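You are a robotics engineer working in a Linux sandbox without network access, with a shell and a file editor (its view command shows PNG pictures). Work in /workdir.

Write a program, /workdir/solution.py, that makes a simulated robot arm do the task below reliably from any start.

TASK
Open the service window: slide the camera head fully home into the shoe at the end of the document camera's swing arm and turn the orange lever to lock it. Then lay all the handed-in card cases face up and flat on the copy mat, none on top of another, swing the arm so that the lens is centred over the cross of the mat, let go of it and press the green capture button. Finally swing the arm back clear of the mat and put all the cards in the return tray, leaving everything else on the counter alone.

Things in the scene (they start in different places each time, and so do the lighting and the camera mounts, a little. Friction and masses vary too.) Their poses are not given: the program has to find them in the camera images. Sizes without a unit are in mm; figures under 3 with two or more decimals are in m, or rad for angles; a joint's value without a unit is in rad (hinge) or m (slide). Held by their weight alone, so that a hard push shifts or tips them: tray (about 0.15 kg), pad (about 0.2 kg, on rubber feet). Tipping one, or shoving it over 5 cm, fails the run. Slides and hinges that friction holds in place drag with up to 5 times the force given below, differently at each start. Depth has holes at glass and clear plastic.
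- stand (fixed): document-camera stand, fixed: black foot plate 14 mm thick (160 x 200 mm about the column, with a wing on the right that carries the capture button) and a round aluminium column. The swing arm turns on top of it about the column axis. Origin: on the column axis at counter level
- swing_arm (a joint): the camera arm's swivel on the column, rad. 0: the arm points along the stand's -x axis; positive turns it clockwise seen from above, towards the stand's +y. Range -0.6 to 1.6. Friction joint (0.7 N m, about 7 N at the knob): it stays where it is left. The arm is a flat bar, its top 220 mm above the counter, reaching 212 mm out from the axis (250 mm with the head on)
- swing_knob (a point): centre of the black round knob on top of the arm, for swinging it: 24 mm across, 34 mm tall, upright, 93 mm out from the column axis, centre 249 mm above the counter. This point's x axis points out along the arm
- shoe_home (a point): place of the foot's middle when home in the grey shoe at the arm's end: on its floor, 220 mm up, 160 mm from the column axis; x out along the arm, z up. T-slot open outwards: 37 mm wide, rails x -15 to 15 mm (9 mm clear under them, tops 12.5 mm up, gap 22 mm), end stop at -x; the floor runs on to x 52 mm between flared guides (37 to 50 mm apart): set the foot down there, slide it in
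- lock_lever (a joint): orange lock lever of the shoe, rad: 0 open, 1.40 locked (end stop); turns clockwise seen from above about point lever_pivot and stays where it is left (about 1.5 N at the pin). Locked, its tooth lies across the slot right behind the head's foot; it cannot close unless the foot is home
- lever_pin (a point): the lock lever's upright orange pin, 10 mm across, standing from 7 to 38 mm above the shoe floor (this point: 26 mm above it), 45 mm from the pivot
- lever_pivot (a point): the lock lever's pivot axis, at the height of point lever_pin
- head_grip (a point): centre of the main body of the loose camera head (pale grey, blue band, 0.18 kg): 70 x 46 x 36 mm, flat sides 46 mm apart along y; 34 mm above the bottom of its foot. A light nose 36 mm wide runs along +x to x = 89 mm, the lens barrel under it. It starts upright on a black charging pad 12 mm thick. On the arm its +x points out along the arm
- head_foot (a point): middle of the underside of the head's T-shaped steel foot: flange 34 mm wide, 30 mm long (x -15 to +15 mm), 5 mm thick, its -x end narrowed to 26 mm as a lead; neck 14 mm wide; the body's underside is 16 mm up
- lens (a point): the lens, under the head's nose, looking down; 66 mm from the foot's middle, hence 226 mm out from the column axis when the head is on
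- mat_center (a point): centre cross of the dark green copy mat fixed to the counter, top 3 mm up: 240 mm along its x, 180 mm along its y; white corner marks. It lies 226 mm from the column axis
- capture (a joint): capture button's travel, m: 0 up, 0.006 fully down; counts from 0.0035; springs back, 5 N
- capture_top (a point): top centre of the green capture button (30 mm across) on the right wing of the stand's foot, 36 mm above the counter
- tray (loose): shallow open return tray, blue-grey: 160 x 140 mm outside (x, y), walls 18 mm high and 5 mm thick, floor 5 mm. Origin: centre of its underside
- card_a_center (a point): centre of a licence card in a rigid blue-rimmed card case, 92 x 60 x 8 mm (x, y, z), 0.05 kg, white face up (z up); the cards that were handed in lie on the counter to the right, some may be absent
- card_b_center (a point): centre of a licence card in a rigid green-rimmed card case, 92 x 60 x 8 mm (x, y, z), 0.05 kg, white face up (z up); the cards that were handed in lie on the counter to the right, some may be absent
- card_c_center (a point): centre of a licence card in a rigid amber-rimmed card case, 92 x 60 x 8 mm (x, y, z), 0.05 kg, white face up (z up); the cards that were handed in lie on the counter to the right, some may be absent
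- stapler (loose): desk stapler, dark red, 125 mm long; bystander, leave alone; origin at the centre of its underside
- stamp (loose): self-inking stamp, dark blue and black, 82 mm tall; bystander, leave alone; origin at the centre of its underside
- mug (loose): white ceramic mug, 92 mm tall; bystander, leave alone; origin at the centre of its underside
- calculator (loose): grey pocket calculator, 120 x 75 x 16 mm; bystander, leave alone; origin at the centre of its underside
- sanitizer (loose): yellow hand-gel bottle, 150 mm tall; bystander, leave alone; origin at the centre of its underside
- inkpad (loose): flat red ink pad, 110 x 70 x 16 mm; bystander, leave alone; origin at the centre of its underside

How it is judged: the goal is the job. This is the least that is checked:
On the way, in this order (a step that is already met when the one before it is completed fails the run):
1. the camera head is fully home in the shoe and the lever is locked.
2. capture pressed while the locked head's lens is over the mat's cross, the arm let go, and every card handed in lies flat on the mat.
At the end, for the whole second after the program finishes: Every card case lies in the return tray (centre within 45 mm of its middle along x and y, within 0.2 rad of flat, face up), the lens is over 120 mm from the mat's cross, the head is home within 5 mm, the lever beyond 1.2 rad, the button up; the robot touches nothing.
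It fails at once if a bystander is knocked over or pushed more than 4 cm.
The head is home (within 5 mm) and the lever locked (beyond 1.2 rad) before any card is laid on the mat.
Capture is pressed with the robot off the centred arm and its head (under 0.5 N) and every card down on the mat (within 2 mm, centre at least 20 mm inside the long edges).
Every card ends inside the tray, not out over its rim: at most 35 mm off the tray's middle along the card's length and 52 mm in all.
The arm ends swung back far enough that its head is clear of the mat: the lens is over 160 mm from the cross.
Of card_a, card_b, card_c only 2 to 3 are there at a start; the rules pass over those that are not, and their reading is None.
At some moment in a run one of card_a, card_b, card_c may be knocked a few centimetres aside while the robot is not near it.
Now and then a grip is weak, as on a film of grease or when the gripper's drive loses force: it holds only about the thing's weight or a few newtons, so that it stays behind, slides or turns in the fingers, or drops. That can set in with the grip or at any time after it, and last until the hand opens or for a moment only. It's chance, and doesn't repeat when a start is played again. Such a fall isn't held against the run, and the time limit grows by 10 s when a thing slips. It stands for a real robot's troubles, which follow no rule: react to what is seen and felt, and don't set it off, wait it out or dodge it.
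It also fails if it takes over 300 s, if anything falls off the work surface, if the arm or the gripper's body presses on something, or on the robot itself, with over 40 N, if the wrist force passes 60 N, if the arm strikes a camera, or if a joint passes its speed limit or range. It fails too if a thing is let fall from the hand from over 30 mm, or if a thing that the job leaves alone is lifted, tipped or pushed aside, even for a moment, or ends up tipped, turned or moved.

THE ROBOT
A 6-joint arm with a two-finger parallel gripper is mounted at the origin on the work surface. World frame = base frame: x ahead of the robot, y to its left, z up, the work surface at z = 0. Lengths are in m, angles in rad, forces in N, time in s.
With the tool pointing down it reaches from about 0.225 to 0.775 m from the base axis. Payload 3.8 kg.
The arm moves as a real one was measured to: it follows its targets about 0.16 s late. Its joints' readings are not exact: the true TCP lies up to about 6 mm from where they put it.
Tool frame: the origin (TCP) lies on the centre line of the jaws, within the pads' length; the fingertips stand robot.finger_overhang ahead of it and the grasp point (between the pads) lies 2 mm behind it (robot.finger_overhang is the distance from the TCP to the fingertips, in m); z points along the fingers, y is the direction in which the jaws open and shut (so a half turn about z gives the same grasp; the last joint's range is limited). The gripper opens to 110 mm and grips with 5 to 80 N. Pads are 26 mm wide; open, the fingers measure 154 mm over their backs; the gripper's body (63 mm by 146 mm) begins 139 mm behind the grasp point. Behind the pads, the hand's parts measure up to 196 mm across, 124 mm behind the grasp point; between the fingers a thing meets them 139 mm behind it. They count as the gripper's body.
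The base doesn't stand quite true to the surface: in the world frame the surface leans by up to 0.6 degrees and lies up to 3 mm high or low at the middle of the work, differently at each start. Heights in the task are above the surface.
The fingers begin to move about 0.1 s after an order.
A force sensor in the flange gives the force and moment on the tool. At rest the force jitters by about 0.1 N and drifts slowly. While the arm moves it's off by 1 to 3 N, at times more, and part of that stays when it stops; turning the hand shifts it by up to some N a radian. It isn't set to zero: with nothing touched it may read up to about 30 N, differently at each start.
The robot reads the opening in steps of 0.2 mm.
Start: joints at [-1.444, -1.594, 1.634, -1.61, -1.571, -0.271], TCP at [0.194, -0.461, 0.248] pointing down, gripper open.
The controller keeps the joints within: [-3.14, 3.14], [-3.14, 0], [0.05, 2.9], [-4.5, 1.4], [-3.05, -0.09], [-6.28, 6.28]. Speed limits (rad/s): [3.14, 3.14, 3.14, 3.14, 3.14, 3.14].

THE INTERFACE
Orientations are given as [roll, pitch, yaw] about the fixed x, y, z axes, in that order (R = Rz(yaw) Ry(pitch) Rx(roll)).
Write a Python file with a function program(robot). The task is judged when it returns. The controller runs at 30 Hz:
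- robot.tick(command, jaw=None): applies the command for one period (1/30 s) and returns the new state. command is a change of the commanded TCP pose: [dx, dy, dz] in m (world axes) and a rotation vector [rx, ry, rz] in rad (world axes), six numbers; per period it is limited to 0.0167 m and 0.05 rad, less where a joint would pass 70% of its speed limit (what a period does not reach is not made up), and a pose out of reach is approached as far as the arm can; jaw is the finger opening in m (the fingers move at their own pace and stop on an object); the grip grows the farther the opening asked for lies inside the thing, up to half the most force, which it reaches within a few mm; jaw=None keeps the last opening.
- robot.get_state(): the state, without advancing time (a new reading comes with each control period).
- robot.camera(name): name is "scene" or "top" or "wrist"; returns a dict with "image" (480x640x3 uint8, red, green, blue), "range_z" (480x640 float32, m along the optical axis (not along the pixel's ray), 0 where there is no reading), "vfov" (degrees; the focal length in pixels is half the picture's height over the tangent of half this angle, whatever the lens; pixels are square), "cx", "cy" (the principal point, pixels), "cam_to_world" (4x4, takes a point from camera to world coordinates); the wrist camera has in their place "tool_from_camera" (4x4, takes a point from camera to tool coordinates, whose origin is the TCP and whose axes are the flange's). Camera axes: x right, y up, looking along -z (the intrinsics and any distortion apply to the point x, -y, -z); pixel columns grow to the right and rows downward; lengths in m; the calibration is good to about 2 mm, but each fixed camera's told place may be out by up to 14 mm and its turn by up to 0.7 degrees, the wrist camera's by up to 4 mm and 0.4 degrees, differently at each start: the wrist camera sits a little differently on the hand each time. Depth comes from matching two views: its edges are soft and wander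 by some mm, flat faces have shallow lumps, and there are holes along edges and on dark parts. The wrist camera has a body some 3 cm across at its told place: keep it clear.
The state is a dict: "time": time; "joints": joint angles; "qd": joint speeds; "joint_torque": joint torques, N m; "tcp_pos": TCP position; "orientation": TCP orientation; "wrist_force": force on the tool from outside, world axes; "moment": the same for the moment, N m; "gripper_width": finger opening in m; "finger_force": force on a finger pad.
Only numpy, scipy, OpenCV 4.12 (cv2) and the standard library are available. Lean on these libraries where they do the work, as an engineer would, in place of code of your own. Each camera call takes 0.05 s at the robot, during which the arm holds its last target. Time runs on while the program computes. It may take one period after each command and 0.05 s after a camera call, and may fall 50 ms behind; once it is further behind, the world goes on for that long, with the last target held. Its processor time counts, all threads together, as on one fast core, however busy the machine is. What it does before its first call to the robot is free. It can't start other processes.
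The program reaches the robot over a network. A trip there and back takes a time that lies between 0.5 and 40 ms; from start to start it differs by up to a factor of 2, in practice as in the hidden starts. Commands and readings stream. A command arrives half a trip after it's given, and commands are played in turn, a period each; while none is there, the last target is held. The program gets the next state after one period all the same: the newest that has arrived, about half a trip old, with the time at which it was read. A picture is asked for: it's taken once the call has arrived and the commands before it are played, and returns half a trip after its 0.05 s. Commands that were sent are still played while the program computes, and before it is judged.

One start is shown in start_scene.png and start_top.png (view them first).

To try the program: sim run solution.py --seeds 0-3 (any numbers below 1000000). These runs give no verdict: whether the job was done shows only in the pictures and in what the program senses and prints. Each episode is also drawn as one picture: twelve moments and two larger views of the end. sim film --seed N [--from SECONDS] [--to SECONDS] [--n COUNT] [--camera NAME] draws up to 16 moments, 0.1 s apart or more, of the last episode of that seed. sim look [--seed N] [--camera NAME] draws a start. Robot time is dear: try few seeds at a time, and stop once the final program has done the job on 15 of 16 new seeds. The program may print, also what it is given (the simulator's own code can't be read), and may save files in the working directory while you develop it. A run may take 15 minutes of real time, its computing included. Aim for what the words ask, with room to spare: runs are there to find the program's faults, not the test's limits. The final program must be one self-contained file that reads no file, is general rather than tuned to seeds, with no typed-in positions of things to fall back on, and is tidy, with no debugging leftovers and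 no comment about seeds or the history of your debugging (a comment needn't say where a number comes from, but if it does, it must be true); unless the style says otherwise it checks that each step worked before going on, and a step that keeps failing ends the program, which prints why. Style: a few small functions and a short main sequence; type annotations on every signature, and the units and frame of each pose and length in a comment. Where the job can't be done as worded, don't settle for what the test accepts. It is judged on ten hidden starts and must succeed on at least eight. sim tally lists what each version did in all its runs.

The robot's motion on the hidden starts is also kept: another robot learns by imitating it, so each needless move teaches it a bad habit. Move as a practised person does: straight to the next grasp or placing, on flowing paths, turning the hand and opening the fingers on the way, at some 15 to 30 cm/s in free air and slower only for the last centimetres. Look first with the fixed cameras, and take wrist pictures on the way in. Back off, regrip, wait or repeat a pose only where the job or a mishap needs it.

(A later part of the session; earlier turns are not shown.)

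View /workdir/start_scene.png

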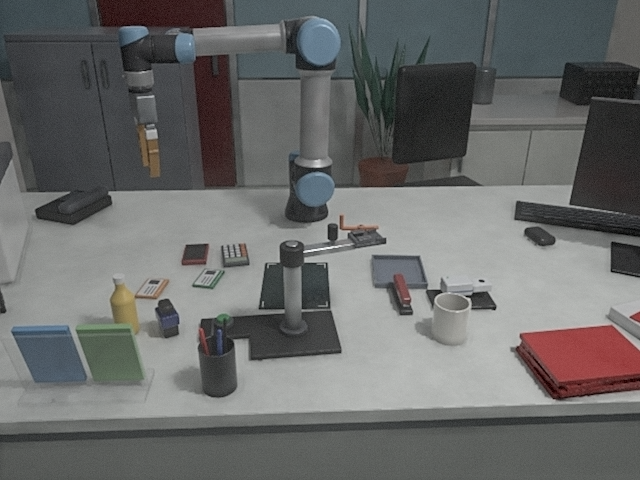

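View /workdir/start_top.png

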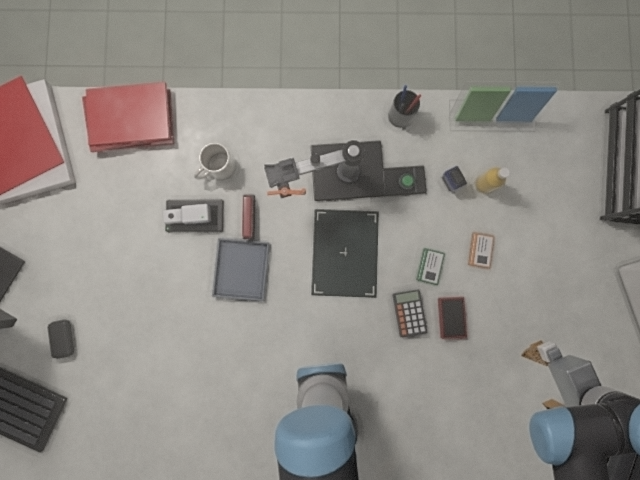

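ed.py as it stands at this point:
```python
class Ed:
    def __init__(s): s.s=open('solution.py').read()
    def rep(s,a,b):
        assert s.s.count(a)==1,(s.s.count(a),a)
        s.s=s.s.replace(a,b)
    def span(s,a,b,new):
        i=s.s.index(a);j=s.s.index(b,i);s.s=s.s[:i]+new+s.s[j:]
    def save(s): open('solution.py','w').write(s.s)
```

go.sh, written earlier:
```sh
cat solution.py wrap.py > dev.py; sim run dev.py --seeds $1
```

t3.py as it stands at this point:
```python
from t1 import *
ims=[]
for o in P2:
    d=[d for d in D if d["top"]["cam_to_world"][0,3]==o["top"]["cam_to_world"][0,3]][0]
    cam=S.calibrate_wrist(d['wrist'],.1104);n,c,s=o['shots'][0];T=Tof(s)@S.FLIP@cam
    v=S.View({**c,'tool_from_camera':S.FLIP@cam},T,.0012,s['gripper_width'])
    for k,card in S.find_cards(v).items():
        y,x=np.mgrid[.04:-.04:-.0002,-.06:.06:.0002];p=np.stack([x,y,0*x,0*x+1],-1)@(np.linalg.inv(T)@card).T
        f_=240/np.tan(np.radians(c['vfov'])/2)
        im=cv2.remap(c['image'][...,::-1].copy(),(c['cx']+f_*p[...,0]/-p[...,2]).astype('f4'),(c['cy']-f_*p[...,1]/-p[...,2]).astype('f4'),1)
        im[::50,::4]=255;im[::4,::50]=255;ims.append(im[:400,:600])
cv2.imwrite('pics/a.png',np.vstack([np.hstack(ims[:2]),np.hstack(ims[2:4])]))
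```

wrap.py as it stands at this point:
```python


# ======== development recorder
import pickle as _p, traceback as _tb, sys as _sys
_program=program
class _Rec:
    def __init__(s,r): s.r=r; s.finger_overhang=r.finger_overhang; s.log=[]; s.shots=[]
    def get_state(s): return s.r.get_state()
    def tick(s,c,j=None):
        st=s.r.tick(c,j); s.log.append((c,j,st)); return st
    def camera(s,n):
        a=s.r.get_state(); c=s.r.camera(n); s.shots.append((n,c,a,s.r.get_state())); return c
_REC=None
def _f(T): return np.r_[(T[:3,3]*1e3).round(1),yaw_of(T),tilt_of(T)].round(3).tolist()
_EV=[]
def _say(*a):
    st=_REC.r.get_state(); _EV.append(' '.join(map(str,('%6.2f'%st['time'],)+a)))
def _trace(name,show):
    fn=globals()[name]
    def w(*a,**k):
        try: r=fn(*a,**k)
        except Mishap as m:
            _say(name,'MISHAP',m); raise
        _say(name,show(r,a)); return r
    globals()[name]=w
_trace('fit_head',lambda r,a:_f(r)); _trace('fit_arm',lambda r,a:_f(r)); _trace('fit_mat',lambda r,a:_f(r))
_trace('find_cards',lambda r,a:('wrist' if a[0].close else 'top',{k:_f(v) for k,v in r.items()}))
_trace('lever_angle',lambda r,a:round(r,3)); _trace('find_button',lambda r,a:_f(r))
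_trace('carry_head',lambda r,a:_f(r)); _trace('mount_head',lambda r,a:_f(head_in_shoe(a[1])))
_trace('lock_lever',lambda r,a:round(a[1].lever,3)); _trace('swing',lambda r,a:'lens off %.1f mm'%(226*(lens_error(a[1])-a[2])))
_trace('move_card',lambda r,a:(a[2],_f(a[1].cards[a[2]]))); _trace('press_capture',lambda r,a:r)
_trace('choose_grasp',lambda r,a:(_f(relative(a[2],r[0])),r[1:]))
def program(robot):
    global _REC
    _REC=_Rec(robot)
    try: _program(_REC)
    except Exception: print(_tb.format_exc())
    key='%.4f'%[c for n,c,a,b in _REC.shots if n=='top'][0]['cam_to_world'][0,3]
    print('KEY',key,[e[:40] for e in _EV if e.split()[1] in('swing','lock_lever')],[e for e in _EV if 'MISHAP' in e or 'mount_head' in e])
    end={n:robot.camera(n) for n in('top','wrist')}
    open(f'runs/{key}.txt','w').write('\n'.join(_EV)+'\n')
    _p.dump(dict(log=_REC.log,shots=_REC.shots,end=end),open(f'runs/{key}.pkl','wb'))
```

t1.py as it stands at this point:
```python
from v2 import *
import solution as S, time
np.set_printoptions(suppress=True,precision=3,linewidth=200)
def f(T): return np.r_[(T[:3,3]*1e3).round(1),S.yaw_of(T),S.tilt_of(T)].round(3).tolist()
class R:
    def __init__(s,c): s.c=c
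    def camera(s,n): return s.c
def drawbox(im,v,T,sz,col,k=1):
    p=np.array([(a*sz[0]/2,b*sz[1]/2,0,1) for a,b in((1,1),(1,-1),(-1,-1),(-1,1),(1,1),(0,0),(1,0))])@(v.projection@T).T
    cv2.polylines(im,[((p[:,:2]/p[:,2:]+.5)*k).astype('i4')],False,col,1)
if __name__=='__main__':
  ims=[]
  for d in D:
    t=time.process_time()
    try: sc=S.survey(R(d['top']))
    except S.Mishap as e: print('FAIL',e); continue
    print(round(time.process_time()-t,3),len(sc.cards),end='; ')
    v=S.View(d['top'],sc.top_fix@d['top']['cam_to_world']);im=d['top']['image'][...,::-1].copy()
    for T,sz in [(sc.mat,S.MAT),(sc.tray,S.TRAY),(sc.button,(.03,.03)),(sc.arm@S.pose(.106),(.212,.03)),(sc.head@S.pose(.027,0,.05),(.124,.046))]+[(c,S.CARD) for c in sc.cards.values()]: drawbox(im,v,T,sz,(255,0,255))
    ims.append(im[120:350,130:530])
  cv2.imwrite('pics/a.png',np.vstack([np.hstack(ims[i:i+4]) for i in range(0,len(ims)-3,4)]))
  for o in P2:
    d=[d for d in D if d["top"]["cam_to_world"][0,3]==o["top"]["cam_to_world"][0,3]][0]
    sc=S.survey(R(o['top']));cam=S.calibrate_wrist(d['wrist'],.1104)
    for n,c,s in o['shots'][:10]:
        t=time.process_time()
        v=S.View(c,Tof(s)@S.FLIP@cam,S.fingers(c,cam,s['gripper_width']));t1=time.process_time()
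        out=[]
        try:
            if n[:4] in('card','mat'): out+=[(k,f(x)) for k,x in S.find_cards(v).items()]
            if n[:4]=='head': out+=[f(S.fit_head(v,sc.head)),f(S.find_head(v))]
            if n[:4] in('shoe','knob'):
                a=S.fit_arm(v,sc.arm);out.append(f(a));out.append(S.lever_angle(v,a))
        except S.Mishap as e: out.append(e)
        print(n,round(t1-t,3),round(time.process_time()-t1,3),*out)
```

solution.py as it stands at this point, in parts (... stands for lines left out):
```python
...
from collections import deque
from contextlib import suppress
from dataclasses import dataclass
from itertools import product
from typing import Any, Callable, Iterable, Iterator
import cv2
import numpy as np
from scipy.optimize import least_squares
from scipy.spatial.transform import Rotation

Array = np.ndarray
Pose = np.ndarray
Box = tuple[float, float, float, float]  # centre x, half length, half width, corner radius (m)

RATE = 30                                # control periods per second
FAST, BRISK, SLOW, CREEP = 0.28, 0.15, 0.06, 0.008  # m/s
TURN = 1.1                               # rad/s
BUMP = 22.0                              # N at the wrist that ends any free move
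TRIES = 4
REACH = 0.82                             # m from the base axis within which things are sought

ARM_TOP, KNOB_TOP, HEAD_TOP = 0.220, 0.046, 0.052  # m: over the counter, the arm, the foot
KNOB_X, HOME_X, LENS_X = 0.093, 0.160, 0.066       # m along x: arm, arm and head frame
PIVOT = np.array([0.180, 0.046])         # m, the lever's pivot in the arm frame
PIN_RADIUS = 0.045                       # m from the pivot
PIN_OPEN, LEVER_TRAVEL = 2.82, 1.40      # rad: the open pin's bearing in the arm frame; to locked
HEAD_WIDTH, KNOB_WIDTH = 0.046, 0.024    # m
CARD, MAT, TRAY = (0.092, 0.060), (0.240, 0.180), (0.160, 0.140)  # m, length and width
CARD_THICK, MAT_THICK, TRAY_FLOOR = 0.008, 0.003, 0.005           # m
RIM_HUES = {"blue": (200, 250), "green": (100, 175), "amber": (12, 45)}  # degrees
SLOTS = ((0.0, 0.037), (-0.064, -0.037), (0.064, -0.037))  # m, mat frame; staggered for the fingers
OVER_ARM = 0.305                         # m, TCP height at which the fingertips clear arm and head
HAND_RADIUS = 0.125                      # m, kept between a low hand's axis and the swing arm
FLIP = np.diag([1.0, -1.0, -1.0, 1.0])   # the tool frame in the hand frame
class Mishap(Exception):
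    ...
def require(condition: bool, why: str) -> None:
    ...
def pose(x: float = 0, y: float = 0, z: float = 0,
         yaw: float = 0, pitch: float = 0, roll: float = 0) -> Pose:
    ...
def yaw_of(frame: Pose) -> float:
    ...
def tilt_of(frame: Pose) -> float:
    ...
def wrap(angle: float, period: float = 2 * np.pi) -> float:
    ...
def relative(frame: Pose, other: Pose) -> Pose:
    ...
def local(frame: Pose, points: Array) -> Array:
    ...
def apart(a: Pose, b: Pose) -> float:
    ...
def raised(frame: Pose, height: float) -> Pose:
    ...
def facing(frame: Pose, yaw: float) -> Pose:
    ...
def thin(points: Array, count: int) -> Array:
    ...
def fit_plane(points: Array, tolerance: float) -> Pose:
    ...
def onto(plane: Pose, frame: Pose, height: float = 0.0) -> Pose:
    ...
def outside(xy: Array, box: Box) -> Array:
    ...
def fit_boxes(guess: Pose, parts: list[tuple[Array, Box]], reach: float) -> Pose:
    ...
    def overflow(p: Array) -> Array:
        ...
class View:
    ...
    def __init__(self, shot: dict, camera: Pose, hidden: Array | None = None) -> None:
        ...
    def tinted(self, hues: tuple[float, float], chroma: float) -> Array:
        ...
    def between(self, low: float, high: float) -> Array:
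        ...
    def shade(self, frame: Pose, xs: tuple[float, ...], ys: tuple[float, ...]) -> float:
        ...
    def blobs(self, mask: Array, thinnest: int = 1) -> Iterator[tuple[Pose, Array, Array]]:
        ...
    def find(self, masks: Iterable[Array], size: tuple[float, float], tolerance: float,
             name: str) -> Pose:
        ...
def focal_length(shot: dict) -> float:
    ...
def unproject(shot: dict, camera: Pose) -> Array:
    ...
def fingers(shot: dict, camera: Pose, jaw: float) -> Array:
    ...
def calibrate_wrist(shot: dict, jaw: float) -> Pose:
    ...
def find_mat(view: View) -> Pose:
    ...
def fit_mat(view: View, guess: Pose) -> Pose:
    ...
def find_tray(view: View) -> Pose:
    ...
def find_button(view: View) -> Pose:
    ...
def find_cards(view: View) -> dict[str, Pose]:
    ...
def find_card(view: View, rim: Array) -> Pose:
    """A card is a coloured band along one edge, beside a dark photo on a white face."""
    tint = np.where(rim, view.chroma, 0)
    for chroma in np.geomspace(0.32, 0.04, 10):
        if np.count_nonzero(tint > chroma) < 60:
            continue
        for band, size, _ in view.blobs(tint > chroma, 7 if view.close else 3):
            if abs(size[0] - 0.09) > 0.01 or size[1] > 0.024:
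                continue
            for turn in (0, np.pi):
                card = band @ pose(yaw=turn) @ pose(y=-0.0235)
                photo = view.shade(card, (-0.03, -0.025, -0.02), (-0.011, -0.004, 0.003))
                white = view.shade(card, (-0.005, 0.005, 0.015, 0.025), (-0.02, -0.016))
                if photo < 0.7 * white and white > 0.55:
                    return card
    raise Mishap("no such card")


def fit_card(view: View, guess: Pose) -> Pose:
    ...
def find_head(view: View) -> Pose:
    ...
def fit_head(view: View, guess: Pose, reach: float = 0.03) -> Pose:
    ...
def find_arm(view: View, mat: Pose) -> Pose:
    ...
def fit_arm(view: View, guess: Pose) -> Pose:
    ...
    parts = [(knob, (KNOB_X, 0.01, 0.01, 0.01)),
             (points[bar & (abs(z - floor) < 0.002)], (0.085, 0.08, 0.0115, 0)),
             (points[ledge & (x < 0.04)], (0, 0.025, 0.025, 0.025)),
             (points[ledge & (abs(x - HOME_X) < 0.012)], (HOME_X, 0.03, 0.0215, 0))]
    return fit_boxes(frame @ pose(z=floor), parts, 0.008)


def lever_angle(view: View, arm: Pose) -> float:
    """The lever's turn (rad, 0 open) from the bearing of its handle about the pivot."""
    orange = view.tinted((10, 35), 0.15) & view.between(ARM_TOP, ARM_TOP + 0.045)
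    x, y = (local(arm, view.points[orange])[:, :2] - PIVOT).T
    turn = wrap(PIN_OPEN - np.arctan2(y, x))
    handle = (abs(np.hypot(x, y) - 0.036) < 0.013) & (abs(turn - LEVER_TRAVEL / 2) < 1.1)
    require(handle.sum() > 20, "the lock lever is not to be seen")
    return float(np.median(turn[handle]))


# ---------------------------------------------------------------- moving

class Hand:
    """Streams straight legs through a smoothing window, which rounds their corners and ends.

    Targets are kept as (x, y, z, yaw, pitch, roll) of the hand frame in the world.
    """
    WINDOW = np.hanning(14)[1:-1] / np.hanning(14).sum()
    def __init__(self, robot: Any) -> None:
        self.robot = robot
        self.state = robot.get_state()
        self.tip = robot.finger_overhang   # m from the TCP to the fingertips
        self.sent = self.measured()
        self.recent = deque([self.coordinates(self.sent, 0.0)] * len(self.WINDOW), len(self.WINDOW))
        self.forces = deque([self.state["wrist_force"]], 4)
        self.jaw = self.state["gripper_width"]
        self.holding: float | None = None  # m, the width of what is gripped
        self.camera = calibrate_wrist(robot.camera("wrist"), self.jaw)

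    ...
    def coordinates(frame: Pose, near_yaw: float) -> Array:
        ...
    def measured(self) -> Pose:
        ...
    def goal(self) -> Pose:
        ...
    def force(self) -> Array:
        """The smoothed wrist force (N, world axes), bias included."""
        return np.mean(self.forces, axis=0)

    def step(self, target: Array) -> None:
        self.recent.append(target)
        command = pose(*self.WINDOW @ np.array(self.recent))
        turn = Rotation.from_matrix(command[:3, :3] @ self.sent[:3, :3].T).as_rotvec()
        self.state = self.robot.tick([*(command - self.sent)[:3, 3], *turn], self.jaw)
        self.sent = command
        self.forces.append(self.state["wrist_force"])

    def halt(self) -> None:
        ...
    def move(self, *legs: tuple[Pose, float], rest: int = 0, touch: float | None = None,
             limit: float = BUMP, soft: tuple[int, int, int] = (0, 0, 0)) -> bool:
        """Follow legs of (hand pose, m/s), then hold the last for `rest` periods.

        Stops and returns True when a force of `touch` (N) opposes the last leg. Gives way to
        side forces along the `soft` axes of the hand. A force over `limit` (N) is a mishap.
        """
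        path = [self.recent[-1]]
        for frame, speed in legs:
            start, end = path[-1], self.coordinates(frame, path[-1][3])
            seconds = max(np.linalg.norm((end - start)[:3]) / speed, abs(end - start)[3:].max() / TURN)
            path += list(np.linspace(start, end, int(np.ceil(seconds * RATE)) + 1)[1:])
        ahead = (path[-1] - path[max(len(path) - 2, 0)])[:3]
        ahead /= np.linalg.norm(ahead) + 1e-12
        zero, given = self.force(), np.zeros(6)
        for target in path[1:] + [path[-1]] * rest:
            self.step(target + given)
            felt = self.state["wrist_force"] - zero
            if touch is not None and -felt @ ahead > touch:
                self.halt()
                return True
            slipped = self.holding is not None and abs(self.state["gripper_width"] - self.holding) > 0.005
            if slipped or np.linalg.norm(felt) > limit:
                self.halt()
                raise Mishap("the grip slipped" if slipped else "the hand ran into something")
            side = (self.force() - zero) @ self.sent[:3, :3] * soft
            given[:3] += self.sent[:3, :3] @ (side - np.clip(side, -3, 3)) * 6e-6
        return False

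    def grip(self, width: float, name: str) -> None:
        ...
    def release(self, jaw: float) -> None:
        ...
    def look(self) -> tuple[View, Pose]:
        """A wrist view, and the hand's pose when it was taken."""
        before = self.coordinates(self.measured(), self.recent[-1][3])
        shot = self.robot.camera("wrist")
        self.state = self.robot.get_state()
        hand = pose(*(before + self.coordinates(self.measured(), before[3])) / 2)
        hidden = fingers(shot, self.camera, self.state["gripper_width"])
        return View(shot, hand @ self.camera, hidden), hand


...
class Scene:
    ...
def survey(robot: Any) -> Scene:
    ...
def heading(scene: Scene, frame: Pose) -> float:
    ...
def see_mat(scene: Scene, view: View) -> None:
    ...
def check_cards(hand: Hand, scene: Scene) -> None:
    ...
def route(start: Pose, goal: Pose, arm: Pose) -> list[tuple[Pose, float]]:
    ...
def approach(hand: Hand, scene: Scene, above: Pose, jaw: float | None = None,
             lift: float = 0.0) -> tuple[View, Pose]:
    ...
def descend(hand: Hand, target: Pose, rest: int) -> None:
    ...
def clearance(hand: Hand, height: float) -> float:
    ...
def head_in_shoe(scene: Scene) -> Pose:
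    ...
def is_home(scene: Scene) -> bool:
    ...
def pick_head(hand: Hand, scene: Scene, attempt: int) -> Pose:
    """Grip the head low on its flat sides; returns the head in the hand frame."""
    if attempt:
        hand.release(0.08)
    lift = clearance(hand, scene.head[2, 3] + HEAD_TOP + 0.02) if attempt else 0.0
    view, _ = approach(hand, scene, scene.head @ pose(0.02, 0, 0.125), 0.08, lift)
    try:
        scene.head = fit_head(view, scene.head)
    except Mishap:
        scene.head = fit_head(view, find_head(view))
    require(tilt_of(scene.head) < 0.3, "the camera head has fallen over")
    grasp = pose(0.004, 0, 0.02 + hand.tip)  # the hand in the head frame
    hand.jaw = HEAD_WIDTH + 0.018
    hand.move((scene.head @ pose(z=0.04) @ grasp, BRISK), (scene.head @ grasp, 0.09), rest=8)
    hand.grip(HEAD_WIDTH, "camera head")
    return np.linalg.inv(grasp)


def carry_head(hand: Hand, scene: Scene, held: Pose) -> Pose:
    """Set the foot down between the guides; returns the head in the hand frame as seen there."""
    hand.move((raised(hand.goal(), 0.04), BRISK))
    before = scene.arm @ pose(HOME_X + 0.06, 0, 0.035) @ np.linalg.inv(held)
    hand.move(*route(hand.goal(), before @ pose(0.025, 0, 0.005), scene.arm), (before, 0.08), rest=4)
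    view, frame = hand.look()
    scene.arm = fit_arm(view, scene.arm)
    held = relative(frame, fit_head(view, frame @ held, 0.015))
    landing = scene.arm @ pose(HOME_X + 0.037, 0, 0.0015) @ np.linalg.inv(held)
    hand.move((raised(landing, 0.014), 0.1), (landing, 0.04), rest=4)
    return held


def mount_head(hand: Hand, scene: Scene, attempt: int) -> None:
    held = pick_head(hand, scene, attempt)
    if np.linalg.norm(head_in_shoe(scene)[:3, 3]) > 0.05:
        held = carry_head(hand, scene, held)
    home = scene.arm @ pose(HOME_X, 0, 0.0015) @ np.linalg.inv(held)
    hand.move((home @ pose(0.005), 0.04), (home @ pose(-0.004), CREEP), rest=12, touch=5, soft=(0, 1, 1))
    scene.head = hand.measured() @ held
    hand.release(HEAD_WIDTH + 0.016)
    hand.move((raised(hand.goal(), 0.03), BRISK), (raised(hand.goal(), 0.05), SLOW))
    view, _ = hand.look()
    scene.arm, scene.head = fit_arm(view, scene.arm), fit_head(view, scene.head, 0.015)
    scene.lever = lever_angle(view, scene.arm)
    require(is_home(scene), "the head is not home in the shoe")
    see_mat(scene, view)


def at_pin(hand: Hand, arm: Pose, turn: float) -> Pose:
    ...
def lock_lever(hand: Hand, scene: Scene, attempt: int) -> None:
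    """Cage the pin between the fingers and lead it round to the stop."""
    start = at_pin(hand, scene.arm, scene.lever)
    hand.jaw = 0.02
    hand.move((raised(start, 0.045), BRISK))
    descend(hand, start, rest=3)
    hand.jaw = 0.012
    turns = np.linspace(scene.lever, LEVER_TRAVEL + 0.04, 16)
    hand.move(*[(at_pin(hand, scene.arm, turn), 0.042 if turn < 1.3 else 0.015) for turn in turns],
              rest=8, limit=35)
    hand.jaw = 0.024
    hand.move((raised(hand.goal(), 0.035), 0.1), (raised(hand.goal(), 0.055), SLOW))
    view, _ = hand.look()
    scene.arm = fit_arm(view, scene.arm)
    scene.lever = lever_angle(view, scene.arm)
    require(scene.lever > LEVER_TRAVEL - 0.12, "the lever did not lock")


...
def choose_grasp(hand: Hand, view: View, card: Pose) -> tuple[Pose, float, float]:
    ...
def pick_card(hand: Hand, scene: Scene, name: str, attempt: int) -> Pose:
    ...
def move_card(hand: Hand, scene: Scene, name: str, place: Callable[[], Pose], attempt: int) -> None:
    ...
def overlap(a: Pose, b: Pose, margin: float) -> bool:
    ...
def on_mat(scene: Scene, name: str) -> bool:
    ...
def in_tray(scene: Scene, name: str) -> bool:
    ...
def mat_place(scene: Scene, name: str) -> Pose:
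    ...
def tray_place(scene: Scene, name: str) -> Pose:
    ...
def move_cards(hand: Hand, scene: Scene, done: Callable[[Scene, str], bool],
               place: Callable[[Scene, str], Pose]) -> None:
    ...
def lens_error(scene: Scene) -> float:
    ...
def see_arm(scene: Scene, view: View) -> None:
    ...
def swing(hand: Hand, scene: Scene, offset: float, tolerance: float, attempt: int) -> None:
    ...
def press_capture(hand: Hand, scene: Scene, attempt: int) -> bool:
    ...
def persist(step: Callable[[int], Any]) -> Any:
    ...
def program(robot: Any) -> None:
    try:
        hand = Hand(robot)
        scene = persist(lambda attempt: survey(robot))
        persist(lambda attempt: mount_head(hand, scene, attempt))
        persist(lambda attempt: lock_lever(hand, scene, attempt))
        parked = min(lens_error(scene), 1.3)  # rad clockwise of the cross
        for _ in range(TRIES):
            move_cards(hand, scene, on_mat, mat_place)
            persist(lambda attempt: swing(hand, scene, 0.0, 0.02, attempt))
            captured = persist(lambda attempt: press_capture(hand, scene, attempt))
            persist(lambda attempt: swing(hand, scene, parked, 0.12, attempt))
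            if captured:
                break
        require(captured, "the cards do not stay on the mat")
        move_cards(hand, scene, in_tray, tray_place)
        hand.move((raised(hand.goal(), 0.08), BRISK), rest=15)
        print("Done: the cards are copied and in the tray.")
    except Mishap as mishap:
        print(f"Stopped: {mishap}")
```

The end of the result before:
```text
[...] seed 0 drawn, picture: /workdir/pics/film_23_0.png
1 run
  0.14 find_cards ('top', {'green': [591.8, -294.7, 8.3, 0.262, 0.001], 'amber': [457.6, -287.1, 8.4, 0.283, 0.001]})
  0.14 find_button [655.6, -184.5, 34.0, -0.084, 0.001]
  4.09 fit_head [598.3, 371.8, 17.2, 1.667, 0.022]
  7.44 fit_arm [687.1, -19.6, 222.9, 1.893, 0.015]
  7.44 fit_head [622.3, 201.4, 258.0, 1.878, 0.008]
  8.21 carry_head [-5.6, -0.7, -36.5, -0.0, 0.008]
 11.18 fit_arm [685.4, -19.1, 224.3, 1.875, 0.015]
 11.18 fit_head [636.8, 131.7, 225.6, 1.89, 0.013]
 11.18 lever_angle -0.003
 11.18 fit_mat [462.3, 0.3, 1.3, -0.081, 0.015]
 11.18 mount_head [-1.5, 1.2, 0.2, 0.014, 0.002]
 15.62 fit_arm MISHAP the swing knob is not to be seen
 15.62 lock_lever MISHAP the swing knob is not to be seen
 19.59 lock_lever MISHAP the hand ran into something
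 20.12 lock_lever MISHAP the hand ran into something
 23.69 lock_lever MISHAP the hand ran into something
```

```bash
cd /workdir; cat > sh.py <<'E'
import sys,pickle,cv2,numpy as np
o=pickle.load(open(f'runs/{sys.argv[1]}.pkl','rb'));t0,t1=float(sys.argv[2]),float(sys.argv[3]);cams=sys.argv[4] if len(sys.argv)>4 else 'wrist'
ims=[]
for n,c,a,b in o['shots']:
    if t0<=a['time']<=t1 and n in cams:
        im=c['image'][...,::-1].copy();cv2.putText(im,'%.2f'%a['time'],(5,470),0,.8,(0,255,255),2);ims.append(im)
while len(ims)%3: ims.append(0*ims[0])
im=np.vstack([np.hstack(ims[i:i+3]) for i in range(0,len(ims),3)])
if len(ims)>6: im=cv2.resize(im,None,fx=.7,fy=.7,interpolation=cv2.INTER_AREA)
cv2.imwrite('pics/a.png',im)
E
cat > lg.py <<'E'
import sys,pickle,numpy as np
np.set_printoptions(suppress=True,linewidth=200)
o=pickle.load(open(f'runs/{sys.argv[1]}.pkl','rb'));t0,t1=float(sys.argv[2]),float(sys.argv[3]);k=int(sys.argv[4]) if len(sys.argv)>4 else 2
L=[l for l in o['log'] if t0<=l[2]['time']<=t1];f0=L[0][2]['wrist_force']
for c,j,s in L[::k]: print('%.2f'%s['time'],(s['tcp_pos']*1e3).round(1),'%.2f'%s['orientation'][2],'v%.0f'%(np.linalg.norm(c[:3])*3e4),(s['wrist_force']-f0).round(1),'w%.1f/%.0f'%(s['gripper_width']*1e3,j*1e3),'%.0f'%s['finger_force'])
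E
python3 sh.py 0.4226 0 30; python3 lg.py 0.4226 4.8 15.7 3
python3 - <<'E'
from t1 import *
for i in (10,13):
    d=D[i];v=S.View(d['top'],d['top']['cam_to_world']);print(S.find_cards(v).keys())
    for n in ('green','amber'):
      rim=v.between(-.008,.04)&v.tinted(S.RIM_HUES[n],.04)
      for ch in np.geomspace(.32,.04,10):
        for b,size,_ in v.blobs(rim&(v.chroma>ch),3):
            if .06<size[0]<.11 and b[0,3]>.38 and -.5<b[1,3]<-.2:
                card=b@S.pose(y=-.0235);print(n,round(ch,2),size,v.shade(card,(-.03,-.025,-.02),(-.011,-.004,.003)),v.shade(card,(-.005,.005,.015,.025),(-.02,-.016)))
E
```

View /workdir/pics/a.png

```text
4.83 [598.  375.8  92.1] 1.66 v86 [0. 0. 0.] w64.0/64 0
4.92 [597.5 375.   82.7] 1.67 v85 [0.2 0.5 1. ] w64.0/64 0
5.03 [597.4 374.9  73.9] 1.67 v67 [0.1 0.1 0.8] w64.0/64 0
5.12 [597.4 375.   65.7] 1.67 v30 [-1.3 -0.   0. ] w64.0/64 0
5.22 [597.3 375.   59.3] 1.67 v4 [ 0.5 -0.3  0.7] w64.0/34 0
5.33 [597.4 375.   55.9] 1.67 v0 [ 0.1  0.4 -0.3] w57.2/34 0
5.42 [597.4 375.1  55.1] 1.67 v0 [-4.2 -1.4  9.3] w44.1/34 40
5.53 [597.4 375.1  55. ] 1.67 v16 [-5.  -1.9 10.5] w44.1/34 40
5.62 [597.3 375.1  55.1] 1.67 v75 [-2.5 -0.3  3.7] w44.1/34 40
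5.72 [597.2 375.   57. ] 1.67 v135 [ 0.7 -0.4 -1.9] w44.1/34 40
5.83 [597.1 374.9  64.2] 1.67 v175 [ 0.1 -0.3 -2.6] w44.1/34 40
5.92 [597.3 374.6  76.7] 1.67 v229 [ 0.7  0.5 -1.4] w44.1/34 40
6.03 [597.6 372.8  93.7] 1.67 v267 [-0.3  1.3 -1.7] w44.1/34 40
6.12 [598.3 368.6 115.3] 1.68 v273 [-0.4  0.9 -2.2] w44.1/34 40
6.22 [599.2 362.7 140. ] 1.68 v273 [-1.5 -1.1 -1.7] w44.1/34 40
6.33 [600.2 356.1 165.9] 1.69 v273 [-1.4 -0.4 -0.4] w44.1/34 40
6.42 [601.1 349.2 192.1] 1.70 v273 [-1.6  0.4 -2.7] w44.1/34 40
6.53 [602.  342.2 218.5] 1.71 v271 [-1.3 -1.1 -2.3] w44.1/34 40
6.62 [602.9 335.2 244.8] 1.72 v231 [-1.1  0.5 -1.3] w44.1/34 40
6.72 [603.9 327.2 269.8] 1.73 v210 [ 0.3  0.9 -0. ] w44.1/34 40
6.83 [605.3 315.1 288.6] 1.75 v254 [0.5 1.5 0.3] w44.1/34 40
6.92 [607.4 296.5 297.7] 1.77 v261 [-2.1  2.2  0.7] w44.1/34 40
7.03 [610.1 273.3 299.6] 1.80 v222 [-0.9  0.2 -1. ] w44.1/34 40
7.12 [613.1 249.  298.8] 1.84 v140 [-1.9  0.9  0.2] w44.1/34 40
7.22 [615.8 228.3 297.2] 1.86 v84 [-1.1  0.  -1.6] w44.1/34 40
7.33 [618.3 213.8 295.6] 1.87 v68 [-0.8  0.4 -1.6] w44.1/34 40
7.51 [621.9 199.1 293.1] 1.88 v42 [-1.4  1.1 -1.8] w44.1/34 40
7.61 [622.9 195.7 292.4] 1.88 v40 [-1.4  1.4 -1.8] w44.1/34 40
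7.71 [623.6 192.3 291.3] 1.88 v74 [-1.5  1.8 -1.5] w44.1/34 40
7.81 [623.7 188.4 288.9] 1.88 v85 [-0.8  1.7 -1.4] w44.1/34 40
7.91 [623.3 182.9 284.8] 1.89 v61 [-1.4  2.1 -0.6] w44.1/34 40
8.01 [622.7 177.5 279.9] 1.89 v41 [-1.9  0.3 -1.3] w44.1/34 40
8.11 [622.4 173.9 275.2] 1.89 v38 [-1.3  0.6 -1. ] w44.1/34 40
8.21 [622.2 172.4 271.1] 1.89 v30 [-2.3  1.  -0.5] w44.1/34 40
8.31 [622.1 172.  267.4] 1.89 v14 [-2.   0.5 -0.9] w44.1/34 40
8.41 [622.1 171.7 264.5] 1.89 v19 [-1.9  0.7 -1.1] w44.1/34 40
8.51 [622.3 171.1 262.9] 1.89 v34 [-1.5  1.7 -1.4] w44.1/34 40
8.61 [622.9 169.3 262.4] 1.89 v38 [-1.7  0.6 -1.8] w44.1/34 40
8.71 [623.9 166.4 262.2] 1.89 v38 [-1.6  0.6 -0.9] w44.1/34 40
8.81 [625.  163.  262.2] 1.89 v38 [-1.4  1.2 -1.7] w44.1/34 40
8.91 [626.2 159.4 262.1] 1.89 v38 [-1.7  0.6 -1.3] w44.1/34 40
9.01 [627.4 155.8 262.1] 1.89 v38 [-1.9  0.8 -0.9] w44.1/34 40
9.11 [628.7 152.2 262.1] 1.89 v37 [-2.2  0.7 -1.6] w44.1/34 40
9.21 [629.9 148.5 262. ] 1.89 v28 [-2.1  0.3 -1.7] w44.1/34 40
9.31 [631.  145.2 262. ] 1.89 v14 [-1.6  0.4 -1.5] w44.1/34 40
9.41 [631.8 142.6 262. ] 1.89 v8 [-1.9  1.  -1.2] w44.1/34 40
9.51 [632.4 141.  262. ] 1.89 v8 [-1.4  1.  -2. ] w44.1/34 40
9.61 [632.7 140.  262. ] 1.89 v8 [-1.3  0.6 -1.2] w44.1/34 40
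9.71 [633.  139.2 262. ] 1.89 v8 [-1.7  0.7 -1.7] w44.1/34 40
9.81 [633.2 138.4 261.9] 1.89 v8 [-1.7  0.4 -1.3] w44.1/34 40
9.91 [633.5 137.6 261.9] 1.89 v8 [-1.8  0.7 -1.2] w44.1/34 40
10.01 [633.7 136.9 261.9] 1.89 v8 [-2.   0.7 -1.4] w44.1/34 40
10.11 [634.  136.1 261.9] 1.89 v8 [-1.9  1.1 -1. ] w44.1/34 40
10.21 [634.2 135.6 261.9] 1.89 v8 [-2.4  3.5 -1. ] w44.1/34 40
10.31 [634.3 135.2 261.9] 1.89 v6 [-3.2  5.4 -0.3] w44.1/34 40
10.41 [634.4 134.9 262. ] 1.89 v0 [-4.7  7.9  1.3] w44.1/62 40
10.51 [634.3 135.2 261.9] 1.89 v0 [-2.6  5.6  0. ] w44.7/62 21
10.61 [634.4 134.9 262. ] 1.89 v6 [-1.7  0.8  0.8] w59.2/62 0
10.71 [634.4 135.  262. ] 1.89 v52 [-1.6  0.9  0.7] w61.7/62 0
10.81 [634.3 135.1 263.5] 1.89 v114 [-1.9  0.5  0.3] w62.0/62 0
10.91 [634.3 135.1 269.1] 1.89 v115 [-0.5  0.4 -0.7] w62.0/62 0
11.01 [634.4 135.1 278.8] 1.89 v75 [-1.4  0.5  0.1] w62.0/62 0
11.11 [634.5 135.1 288.7] 1.89 v55 [-1.8 -0.1  0.1] w62.0/62 0
11.28 [634.5 135.1 299.8] 1.89 v50 [-2.1  0.6  0.1] w62.0/20 0
11.38 [634.1 134.9 303.6] 1.89 v76 [-1.7  0.9  0.3] w45.0/20 0
11.48 [632.2 133.1 307.4] 1.88 v130 [-0.8  1.4 -0.4] w23.3/20 0
11.58 [626.8 128.4 309.4] 1.84 v147 [-0.7  1.6  0.5] w20.3/20 0
11.68 [618.1 120.7 309.6] 1.78 v141 [-0.1 -0.2  2.2] w20.0/20 0
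11.78 [608.  111.8 308.8] 1.71 v113 [ 0.7 -0.6  1.1] w20.0/20 0
11.88 [598.4 103.3 306.4] 1.64 v114 [-0.4 -1.3  0.8] w20.0/20 0
11.98 [591.6  97.4 300.3] 1.59 v101 [ 0.4 -0.9  1.6] w20.0/20 0
12.08 [588.3  94.7 290.9] 1.57 v65 [ 0.6 -0.1  1. ] w20.0/20 0
12.18 [587.1  93.7 281.8] 1.56 v54 [ 0.7 -0.1  0.5] w20.0/20 0
12.28 [586.7  93.5 274.7] 1.56 v43 [0.3 0.1 0.5] w20.0/12 0
12.38 [586.6  93.4 269. ] 1.56 v20 [0.1 0.1 0.8] w19.4/12 0
12.48 [586.4  93.4 264.9] 1.55 v21 [0.3 0.2 1.8] w13.0/12 0
12.58 [585.5  93.5 262.6] 1.53 v31 [1.4 0.2 0.6] w12.1/12 0
12.68 [583.6  93.7 261.8] 1.49 v32 [ 0.9 -1.   0.5] w12.1/12 0
12.78 [581.1  94.  261.7] 1.43 v32 [ 4.2 -0.5  1.3] w12.1/12 1
12.88 [578.1  94.5 261.6] 1.36 v32 [ 4.2 -1.2  1.4] w12.1/12 1
12.98 [575.1  95.2 261.6] 1.29 v32 [ 5.2 -3.   1.5] w12.1/12 2
13.08 [572.   96.2 261.6] 1.22 v32 [ 6.3 -2.9  1.9] w12.1/12 2
13.18 [569.   97.4 261.6] 1.14 v32 [ 5.4 -3.6  1.7] w12.1/12 2
13.28 [566.1  98.8 261.6] 1.07 v32 [ 5.3 -5.2  0.7] w12.1/12 2
13.38 [563.3 100.3 261.6] 1.00 v32 [ 5.8 -5.4  1. ] w12.1/12 2
13.48 [560.7 102.2 261.6] 0.93 v32 [ 4.6 -5.5  1.7] w12.1/12 2
13.58 [558.2 104.2 261.6] 0.86 v32 [ 5.7 -7.1  1.7] w12.1/12 2
13.68 [555.7 106.4 261.6] 0.78 v32 [ 5.9 -7.3  1.9] w12.1/12 2
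13.78 [553.5 108.7 261.6] 0.71 v32 [ 5.1 -8.1  2.6] w12.1/12 2
13.88 [551.5 111.2 261.6] 0.64 v32 [ 4.3 -8.9  1.6] w12.1/12 2
13.98 [549.6 113.9 261.6] 0.57 v32 [ 4.3 -9.2  3.4] w12.1/12 2
14.08 [548.  116.7 261.6] 0.49 v30 [ 4.3 -9.4  3.2] w12.1/12 2
14.18 [546.6 119.5 261.6] 0.42 v23 [  4.2 -10.1   2.5] w12.1/12 2
14.28 [545.4 122.2 261.6] 0.36 v16 [  4.3 -10.7   1.9] w12.1/12 2
14.38 [544.6 124.4 261.6] 0.31 v14 [  4.2 -11.7   2. ] w12.1/12 1
14.48 [544.1 126.2 261.7] 0.27 v14 [  3.9 -11.    2.3] w12.1/12 1
14.58 [543.7 127.7 261.6] 0.23 v14 [  4.3 -11.2   1. ] w12.1/12 1
14.68 [543.4 129.1 261.7] 0.20 v13 [  3.7 -11.1   1.6] w12.1/12 1
14.78 [543.1 130.5 261.7] 0.17 v7 [  3.9 -11.5   2.4] w12.1/12 1
14.88 [542.9 131.7 261.7] 0.14 v2 [  3.7 -12.5   1.3] w12.1/24 1
14.98 [542.8 132.4 261.7] 0.12 v20 [  3.3 -11.    1.4] w12.5/24 1
15.08 [542.5 133.1 262. ] 0.12 v62 [ 2.4 -8.8  0.4] w22.5/24 0
15.18 [542.4 133.2 264.6] 0.11 v91 [ 2.7 -8.6 -0. ] w23.9/24 0
15.28 [542.5 133.3 270.4] 0.11 v94 [ 3.1 -8.9 -0.4] w24.0/24 0
15.38 [542.5 133.3 278.5] 0.11 v83 [ 2.5 -9.8  0.1] w24.0/24 0
15.48 [542.6 133.3 287.3] 0.11 v68 [ 2.1 -9.   1.1] w24.0/24 0
15.66 [542.7 133.3 300.5] 0.11 v60 [ 4.2 -9.2  0.1] w24.0/20 0
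dict_keys(['green'])
green 0.16 [0.062 0.007] 0.8670635223388672 0.8251488208770752
green 0.13 [0.075 0.012] 1.0353467464447021 1.0664682388305664
green 0.1 [0.083 0.012] 0.6692737936973572 1.2309352159500122
green 0.1 [0.089 0.013] 0.8672839999198914 0.8237433433532715
green 0.08 [0.088 0.016] 0.6670500636100769 1.2316253185272217
green 0.08 [0.096 0.015] 0.866843044757843 0.8473875522613525
green 0.06 [0.092 0.019] 0.6751782894134521 1.2298136949539185
green 0.06 [0.098 0.015] 0.8670635223388672 0.8473875522613525
green 0.05 [0.095 0.023] 0.6707308292388916 1.2152345180511475
green 0.05 [0.099 0.015] 0.8670635223388672 0.8486276268959045
green 0.04 [0.098 0.063] 1.0121572017669678 1.0872656106948853
green 0.04 [0.1   0.015] 0.8670635223388672 0.8486276268959045
amber 0.25 [0.065 0.011] 1.0268385410308838 1.2592228651046753
amber 0.2 [0.087 0.014] 0.8987041115760803 1.2673654556274414
amber 0.16 [0.092 0.017] 0.9010812044143677 1.2699533700942993
amber 0.13 [0.095 0.023] 0.8997776508331299 1.2691283226013184
amber 0.1 [0.097 0.028] 0.8970937728881836 1.2580374479293823
amber 0.08 [0.1   0.067] 1.1373275518417358 1.1323463916778564
amber 0.06 [0.102 0.071] 1.1493827104568481 1.135307788848877
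amber 0.05 [0.104 0.071] 1.1493827104568481 1.135307788848877
amber 0.04 [0.106 0.073] 1.1371822357177734 1.133359670639038
dict_keys(['amber'])
green 0.1 [0.081 0.014] 0.9365659356117249 1.2867884635925293
green 0.1 [0.089 0.01 ] 0.8559936881065369 0.8318996429443359
green 0.08 [0.087 0.019] 0.9335607886314392 1.2856059074401855
green 0.08 [0.095 0.01 ] 0.8556749820709229 0.829032301902771
green 0.06 [0.089 0.03 ] 0.9883041381835938 1.280850887298584
green 0.06 [0.097 0.01 ] 0.8548785448074341 0.8120071887969971
green 0.05 [0.096 0.063] 1.122686505317688 1.1301335096359253
green 0.05 [0.098 0.012] 0.8523297309875488 0.8133512735366821
green 0.04 [0.101 0.068] 1.148572564125061 1.1294025182724
green 0.04 [0.098 0.012] 0.8523297309875488 0.8133512735366821
amber 0.2 [0.086 0.011] 0.6348770260810852 1.2128748893737793
amber 0.16 [0.09  0.017] 0.6346334218978882 1.2103724479675293
amber 0.13 [0.094 0.019] 0.6378822922706604 1.2127853631973267
amber 0.1 [0.096 0.023] 0.6556466817855835 1.21012544631958
amber 0.08 [0.1   0.064] 1.0384639501571655 1.0861279964447021
amber 0.06 [0.101 0.07 ] 1.0701367855072021 1.0923120975494385
amber 0.05 [0.102 0.071] 1.0849004983901978 1.0919086933135986
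amber 0.05 [0.061 0.037] 0.9701144099235535 0.7439024448394775
amber 0.04 [0.104 0.073] 1.076695203781128 1.0930708646774292
amber 0.04 [0.063 0.04 ] 0.9695874452590942 0.7730352282524109
```

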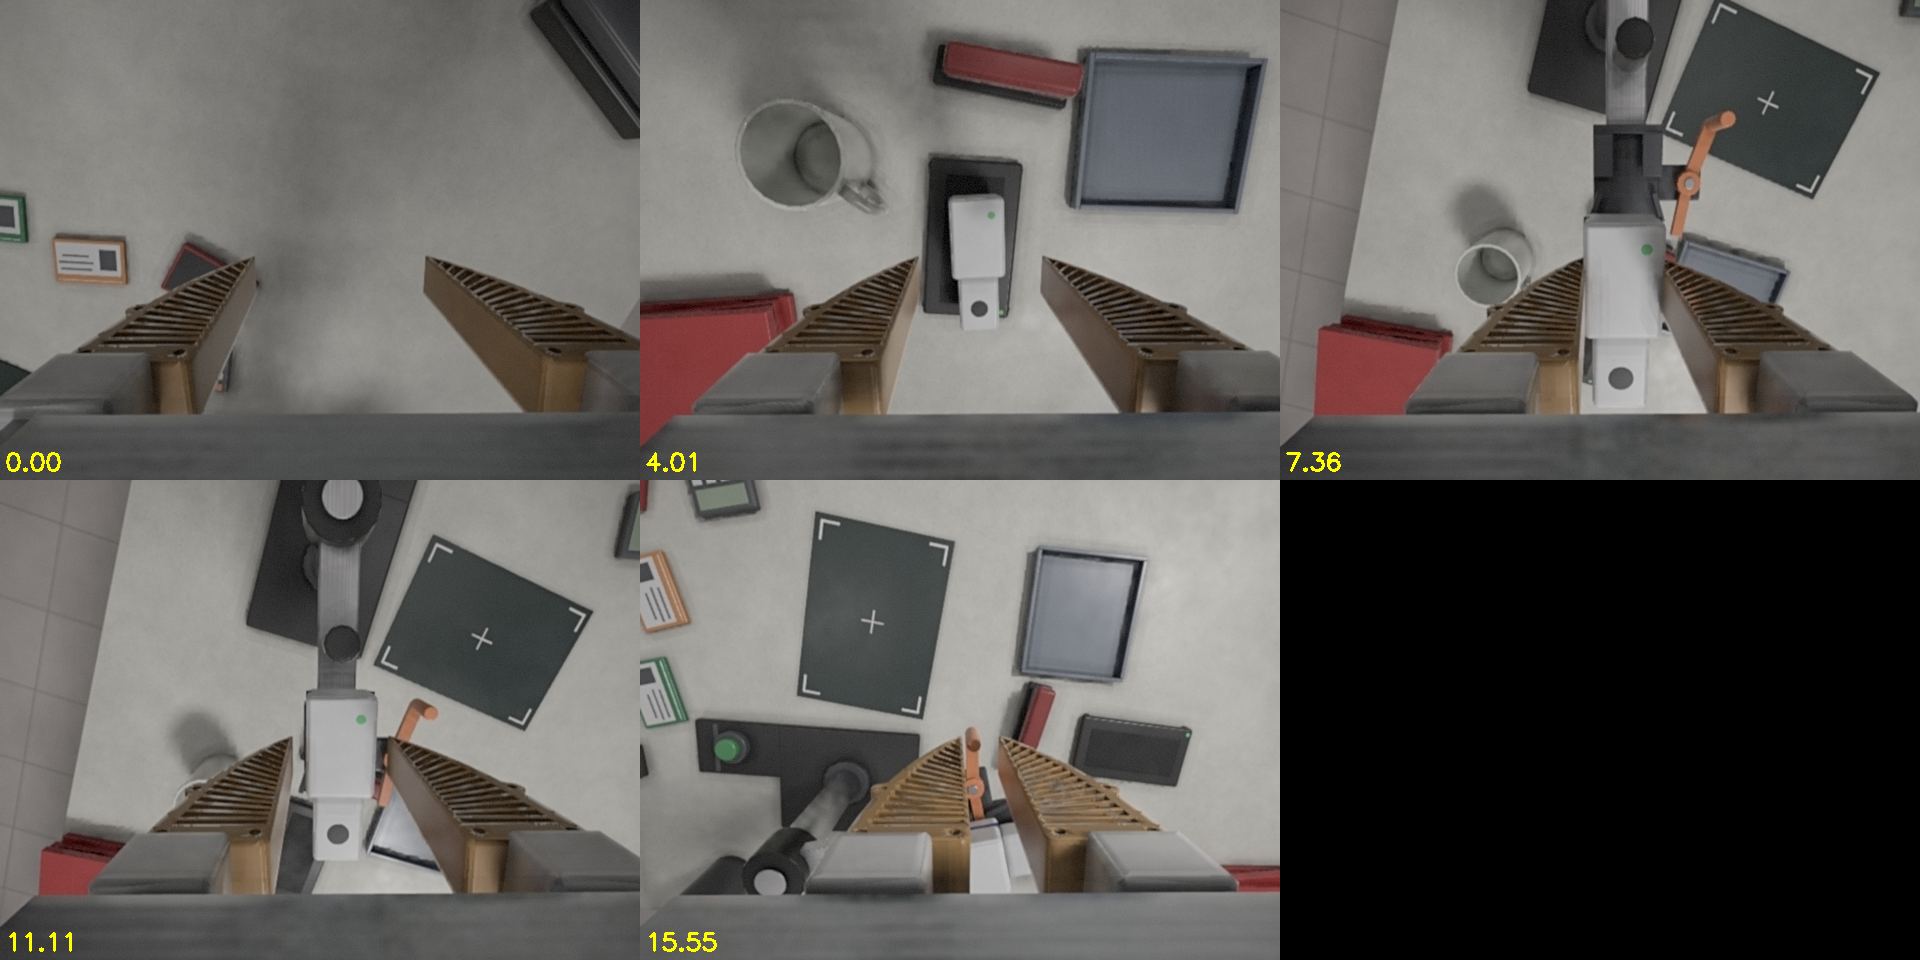

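```bash
cd /workdir; python3 - <<'E'
from ed import *
e=Ed()
e.rep('photo < 0.7 * white and white > 0.55','white > max(photo + 0.15, 0.55)')
e.span('def lever_angle','# ---------------------------------------------------------------- moving','''def fit_lever(view: View, arm: Pose) -> tuple[float, Pose]:
    """The lever's turn (rad, 0 open) and the arm's pose, from where the pin stands about the column."""
    pin = view.tinted((10, 35), 0.1) & view.between(ARM_TOP + 0.033, ARM_TOP + 0.042)
    xy = local(arm, view.points[pin])[:, :2]
    xy = xy[np.linalg.norm(xy - PIVOT, axis=1) < PIN_RADIUS + 0.03]
    require(len(xy) > 20, "the lock lever is not to be seen")
    x, y = np.median(xy, axis=0)
    turns = np.linspace(-0.2, LEVER_TRAVEL + 0.3, 96)
    path = complex(*PIVOT) + PIN_RADIUS * np.exp(1j * (PIN_OPEN - turns))
    best = np.argmin(abs(abs(path) - np.hypot(x, y)))
    return float(turns[best]), arm @ pose(yaw=np.arctan2(y, x) - np.angle(path[best]))


''')
e.rep("scene.lever = lever_angle(view, scene.arm)\n    require(is_home","scene.lever, _ = fit_lever(view, scene.arm)\n    require(is_home")
e.rep('''    scene.arm = fit_arm(view, scene.arm)
    scene.lever = lever_angle(view, scene.arm)
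''','''    scene.lever, scene.arm = fit_lever(view, scene.arm)
''')
e.rep('''    hand.jaw = 0.024
''','''    hand.jaw = 0.036
''')
e.rep('''        self.forces = deque([self.state["wrist_force"]], 4)
''','''        self.forces = deque([self.state["wrist_force"] @ self.sent[:3, :3]], 4)
''')
e.rep('(N, world axes), bias included.','(N) with its bias, in the hand frame, where that bias is steady.')
e.rep('self.forces.append(self.state["wrist_force"])','self.forces.append(self.state["wrist_force"] @ self.measured()[:3, :3])')
e.rep('''            felt = self.state["wrist_force"] - zero
''','''            felt = self.sent[:3, :3] @ (self.forces[-1] - zero)
''')
e.rep('''(self.force() - zero) @ self.sent[:3, :3] * soft''','''(self.force() - zero) * soft''')
e.rep('''                self.halt()
                raise Mishap(''','''                self.halt()
                for _ in range(8):
                    self.step(self.recent[-1] + np.r_[felt * 1.5e-5, 0, 0, 0])
                raise Mishap(''')
e.rep('''        before = self.coordinates(self.measured(), self.recent[-1][3])
''','''        before, asked = self.coordinates(self.measured(), self.recent[-1][3]), self.state["time"]
''')
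e.rep('''        hand = pose(*(before + self.coordinates(self.measured(), before[3])) / 2)
''','''        after = self.coordinates(self.measured(), before[3])
        hand = pose(*after + (before - after) * PICTURE_TIME / max(self.state["time"] - asked, PICTURE_TIME))
''')
e.rep("FAST, BRISK, SLOW, CREEP = 0.28, 0.15, 0.06, 0.008","PICTURE_TIME = 0.05                      # s from a picture to the state read right after it\nFAST, BRISK, SLOW, CREEP = 0.28, 0.15, 0.06, 0.012")
e.rep('home @ pose(0.005), 0.04','home @ pose(0.004), 0.045')
e.rep("grasp, 0.09), rest=8)","grasp, 0.09), rest=10)")
e.rep("min(lens_error(scene), 1.3)","min(wrap(scene.aim - yaw_of(scene.arm)), 1.3)")
e.save()
E
sed -i "s/_trace('lever_angle',lambda r,a:round(r,3))/_trace('fit_lever',lambda r,a:(round(r[0],3),_f(r[1])))/" wrap.py
sed -i 's/S.lever_angle(v,a)/S.fit_lever(v,a)[0]/' t1.py;  python3 t1.py | grep -v "^card\|^head"
sh go.sh 0; cat runs/*.txt
```

```text
0.109 3; 0.105 2; 0.09 2; 0.102 2; 0.093 3; 0.112 2; 0.111 2; 0.098 3; 0.114 2; 0.1 2; 0.105 2; 0.091 3; 0.102 2; 0.09 2; 0.083 3; 0.088 2; 0.082 3; 0.088 3; 0.092 2; 0.089 2; card15 0.016 0.025 ('green', [592.1, -294.8, 10.9, 0.297, 0.011]) ('amber', [458.1, -287.6, 10.4, 0.327, 0.011])
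mat 0.017 0.039
tray 0.017 0.0
shoe33 0.016 0.01 [686.2, -18.4, 222.8, 1.885, 0.015] -0.020000000000000018
shoe29 0.018 0.01 [687.0, -18.3, 223.1, 1.892, 0.015] 0.03999999999999998
shoe_pi 0.018 0.01 [685.8, -17.8, 221.9, 1.882, 0.015] the lock lever is not to be seen
knob_pi 0.018 0.01 [685.3, -18.3, 222.6, 1.868, 0.014] the lock lever is not to be seen
mat 0.019 0.039 ('blue', [441.8, -279.7, 10.6, 0.311, 0.02])
tray 0.024 0.0
shoe33 0.016 0.013 [704.0, 12.8, 220.4, 1.963, 0.004] -0.020000000000000018
shoe29 0.016 0.01 [703.6, 13.1, 220.2, 1.961, 0.004] -0.020000000000000018
shoe_pi 0.016 0.011 [703.5, 12.9, 220.1, 1.953, 0.006] the lock lever is not to be seen
knob_pi 0.015 0.008 [705.1, 11.7, 220.6, 1.965, 0.005] the lock lever is not to be seen
seed 0: ran (36.77 s, 0.06 s of it while the program computed)
  peaks (forces smoothed over 0.04 s; joint_speed as a share of its limit): {'wrist_N': 7.74, 'joint_speed': 0.3}
  printed:
    Trying again: the grip slipped
    Trying again: no firm grip on the green card
    Trying again: no firm grip on the green card
    Stopped: no firm grip on the green card
    KEY 0.4226 [' 15.28 lock_lever 1.36'] [' 10.81 mount_head [-1.6, 0.2, 0.3, 0.0, 0.001]', ' 25.93 move_card MISHAP the grip slipped', ' 28.56 move_card MISHAP no firm grip on the green card', ' 31.74 move_card MISHAP no firm grip on the green card', ' 35.31 move_card MISHAP no firm grip on the green card']
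seed 0 drawn, picture: /workdir/pics/film_24_0.png
1 run
  0.14 find_cards ('top', {'green': [591.8, -294.7, 8.3, 0.262, 0.001], 'amber': [457.6, -287.1, 8.4, 0.283, 0.001]})
  0.14 find_button [655.6, -184.5, 34.0, -0.084, 0.001]
  4.08 fit_head [597.3, 370.5, 17.6, 1.668, 0.008]
  7.50 fit_arm [687.6, -18.9, 223.0, 1.898, 0.016]
  7.50 fit_head [621.6, 203.3, 258.3, 1.877, 0.003]
  8.27 carry_head [-4.3, -0.6, -36.4, -0.001, 0.004]
 10.81 fit_arm [686.2, -18.9, 223.3, 1.886, 0.015]
 10.81 fit_head [636.9, 131.6, 224.7, 1.886, 0.016]
 10.81 fit_lever (-0.02, [686.2, -18.9, 223.3, 1.889, 0.015])
 10.81 fit_mat [462.5, 0.3, 0.2, -0.082, 0.015]
 10.81 mount_head [-1.6, 0.2, 0.3, 0.0, 0.001]
 15.28 fit_lever (1.36, [686.2, -18.9, 223.3, 1.891, 0.015])
 15.28 lock_lever 1.36
 17.50 find_cards ('wrist', {'amber': [458.8, -290.0, 10.1, 0.338, 0.008]})
 17.50 choose_grasp ([0.0, 0.0, 11.0, -0.0, 0.0], (0.06, 0.076))
 20.58 find_cards ('wrist', {})
 21.73 find_cards ('top', {'green': [588.7, -293.4, 8.2, 0.291, 0.002]})
 21.73 move_card ('amber', [465.5, 37.1, 14.4, -0.082, 0.006])
 23.74 find_cards ('wrist', {'green': [592.3, -296.0, 10.5, 0.305, 0.007]})
 23.74 choose_grasp ([0.0, 0.0, 11.0, 0.0, 0.0], (0.06, 0.076))
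 25.93 find_cards ('top', {'amber': [466.9, 40.3, 8.0, -0.095, 0.0]})
 25.93 move_card MISHAP the grip slipped
 26.88 find_cards ('wrist', {'green': [593.2, -296.5, 10.2, 0.3, 0.008]})
 26.88 choose_grasp ([-0.0, 0.0, 11.0, 0.0, 0.0], (0.06, 0.076))
 28.56 find_cards ('top', {'amber': [466.5, 40.4, 7.7, -0.101, 0.001]})
 28.56 move_card MISHAP no firm grip on the green card
 29.73 find_cards ('wrist', {'green': [594.4, -297.9, 9.5, 0.305, 0.005]})
 29.73 choose_grasp ([0.0, 0.0, 11.0, 0.0, 0.0], (0.06, 0.076))
 31.74 find_cards ('top', {'amber': [466.5, 40.5, 8.1, -0.101, 0.0]})
 31.74 move_card MISHAP no firm grip on the green card
 33.06 find_cards ('wrist', {'green': [595.5, -299.9, 9.9, 0.307, 0.003]})
 33.06 choose_grasp ([-0.0, 0.0, 11.0, 0.0, 0.0], (0.06, 0.076))
 35.31 find_cards ('top', {'amber': [466.5, 40.7, 7.7, -0.103, 0.002]})
 35.31 move_card MISHAP no firm grip on the green card
```

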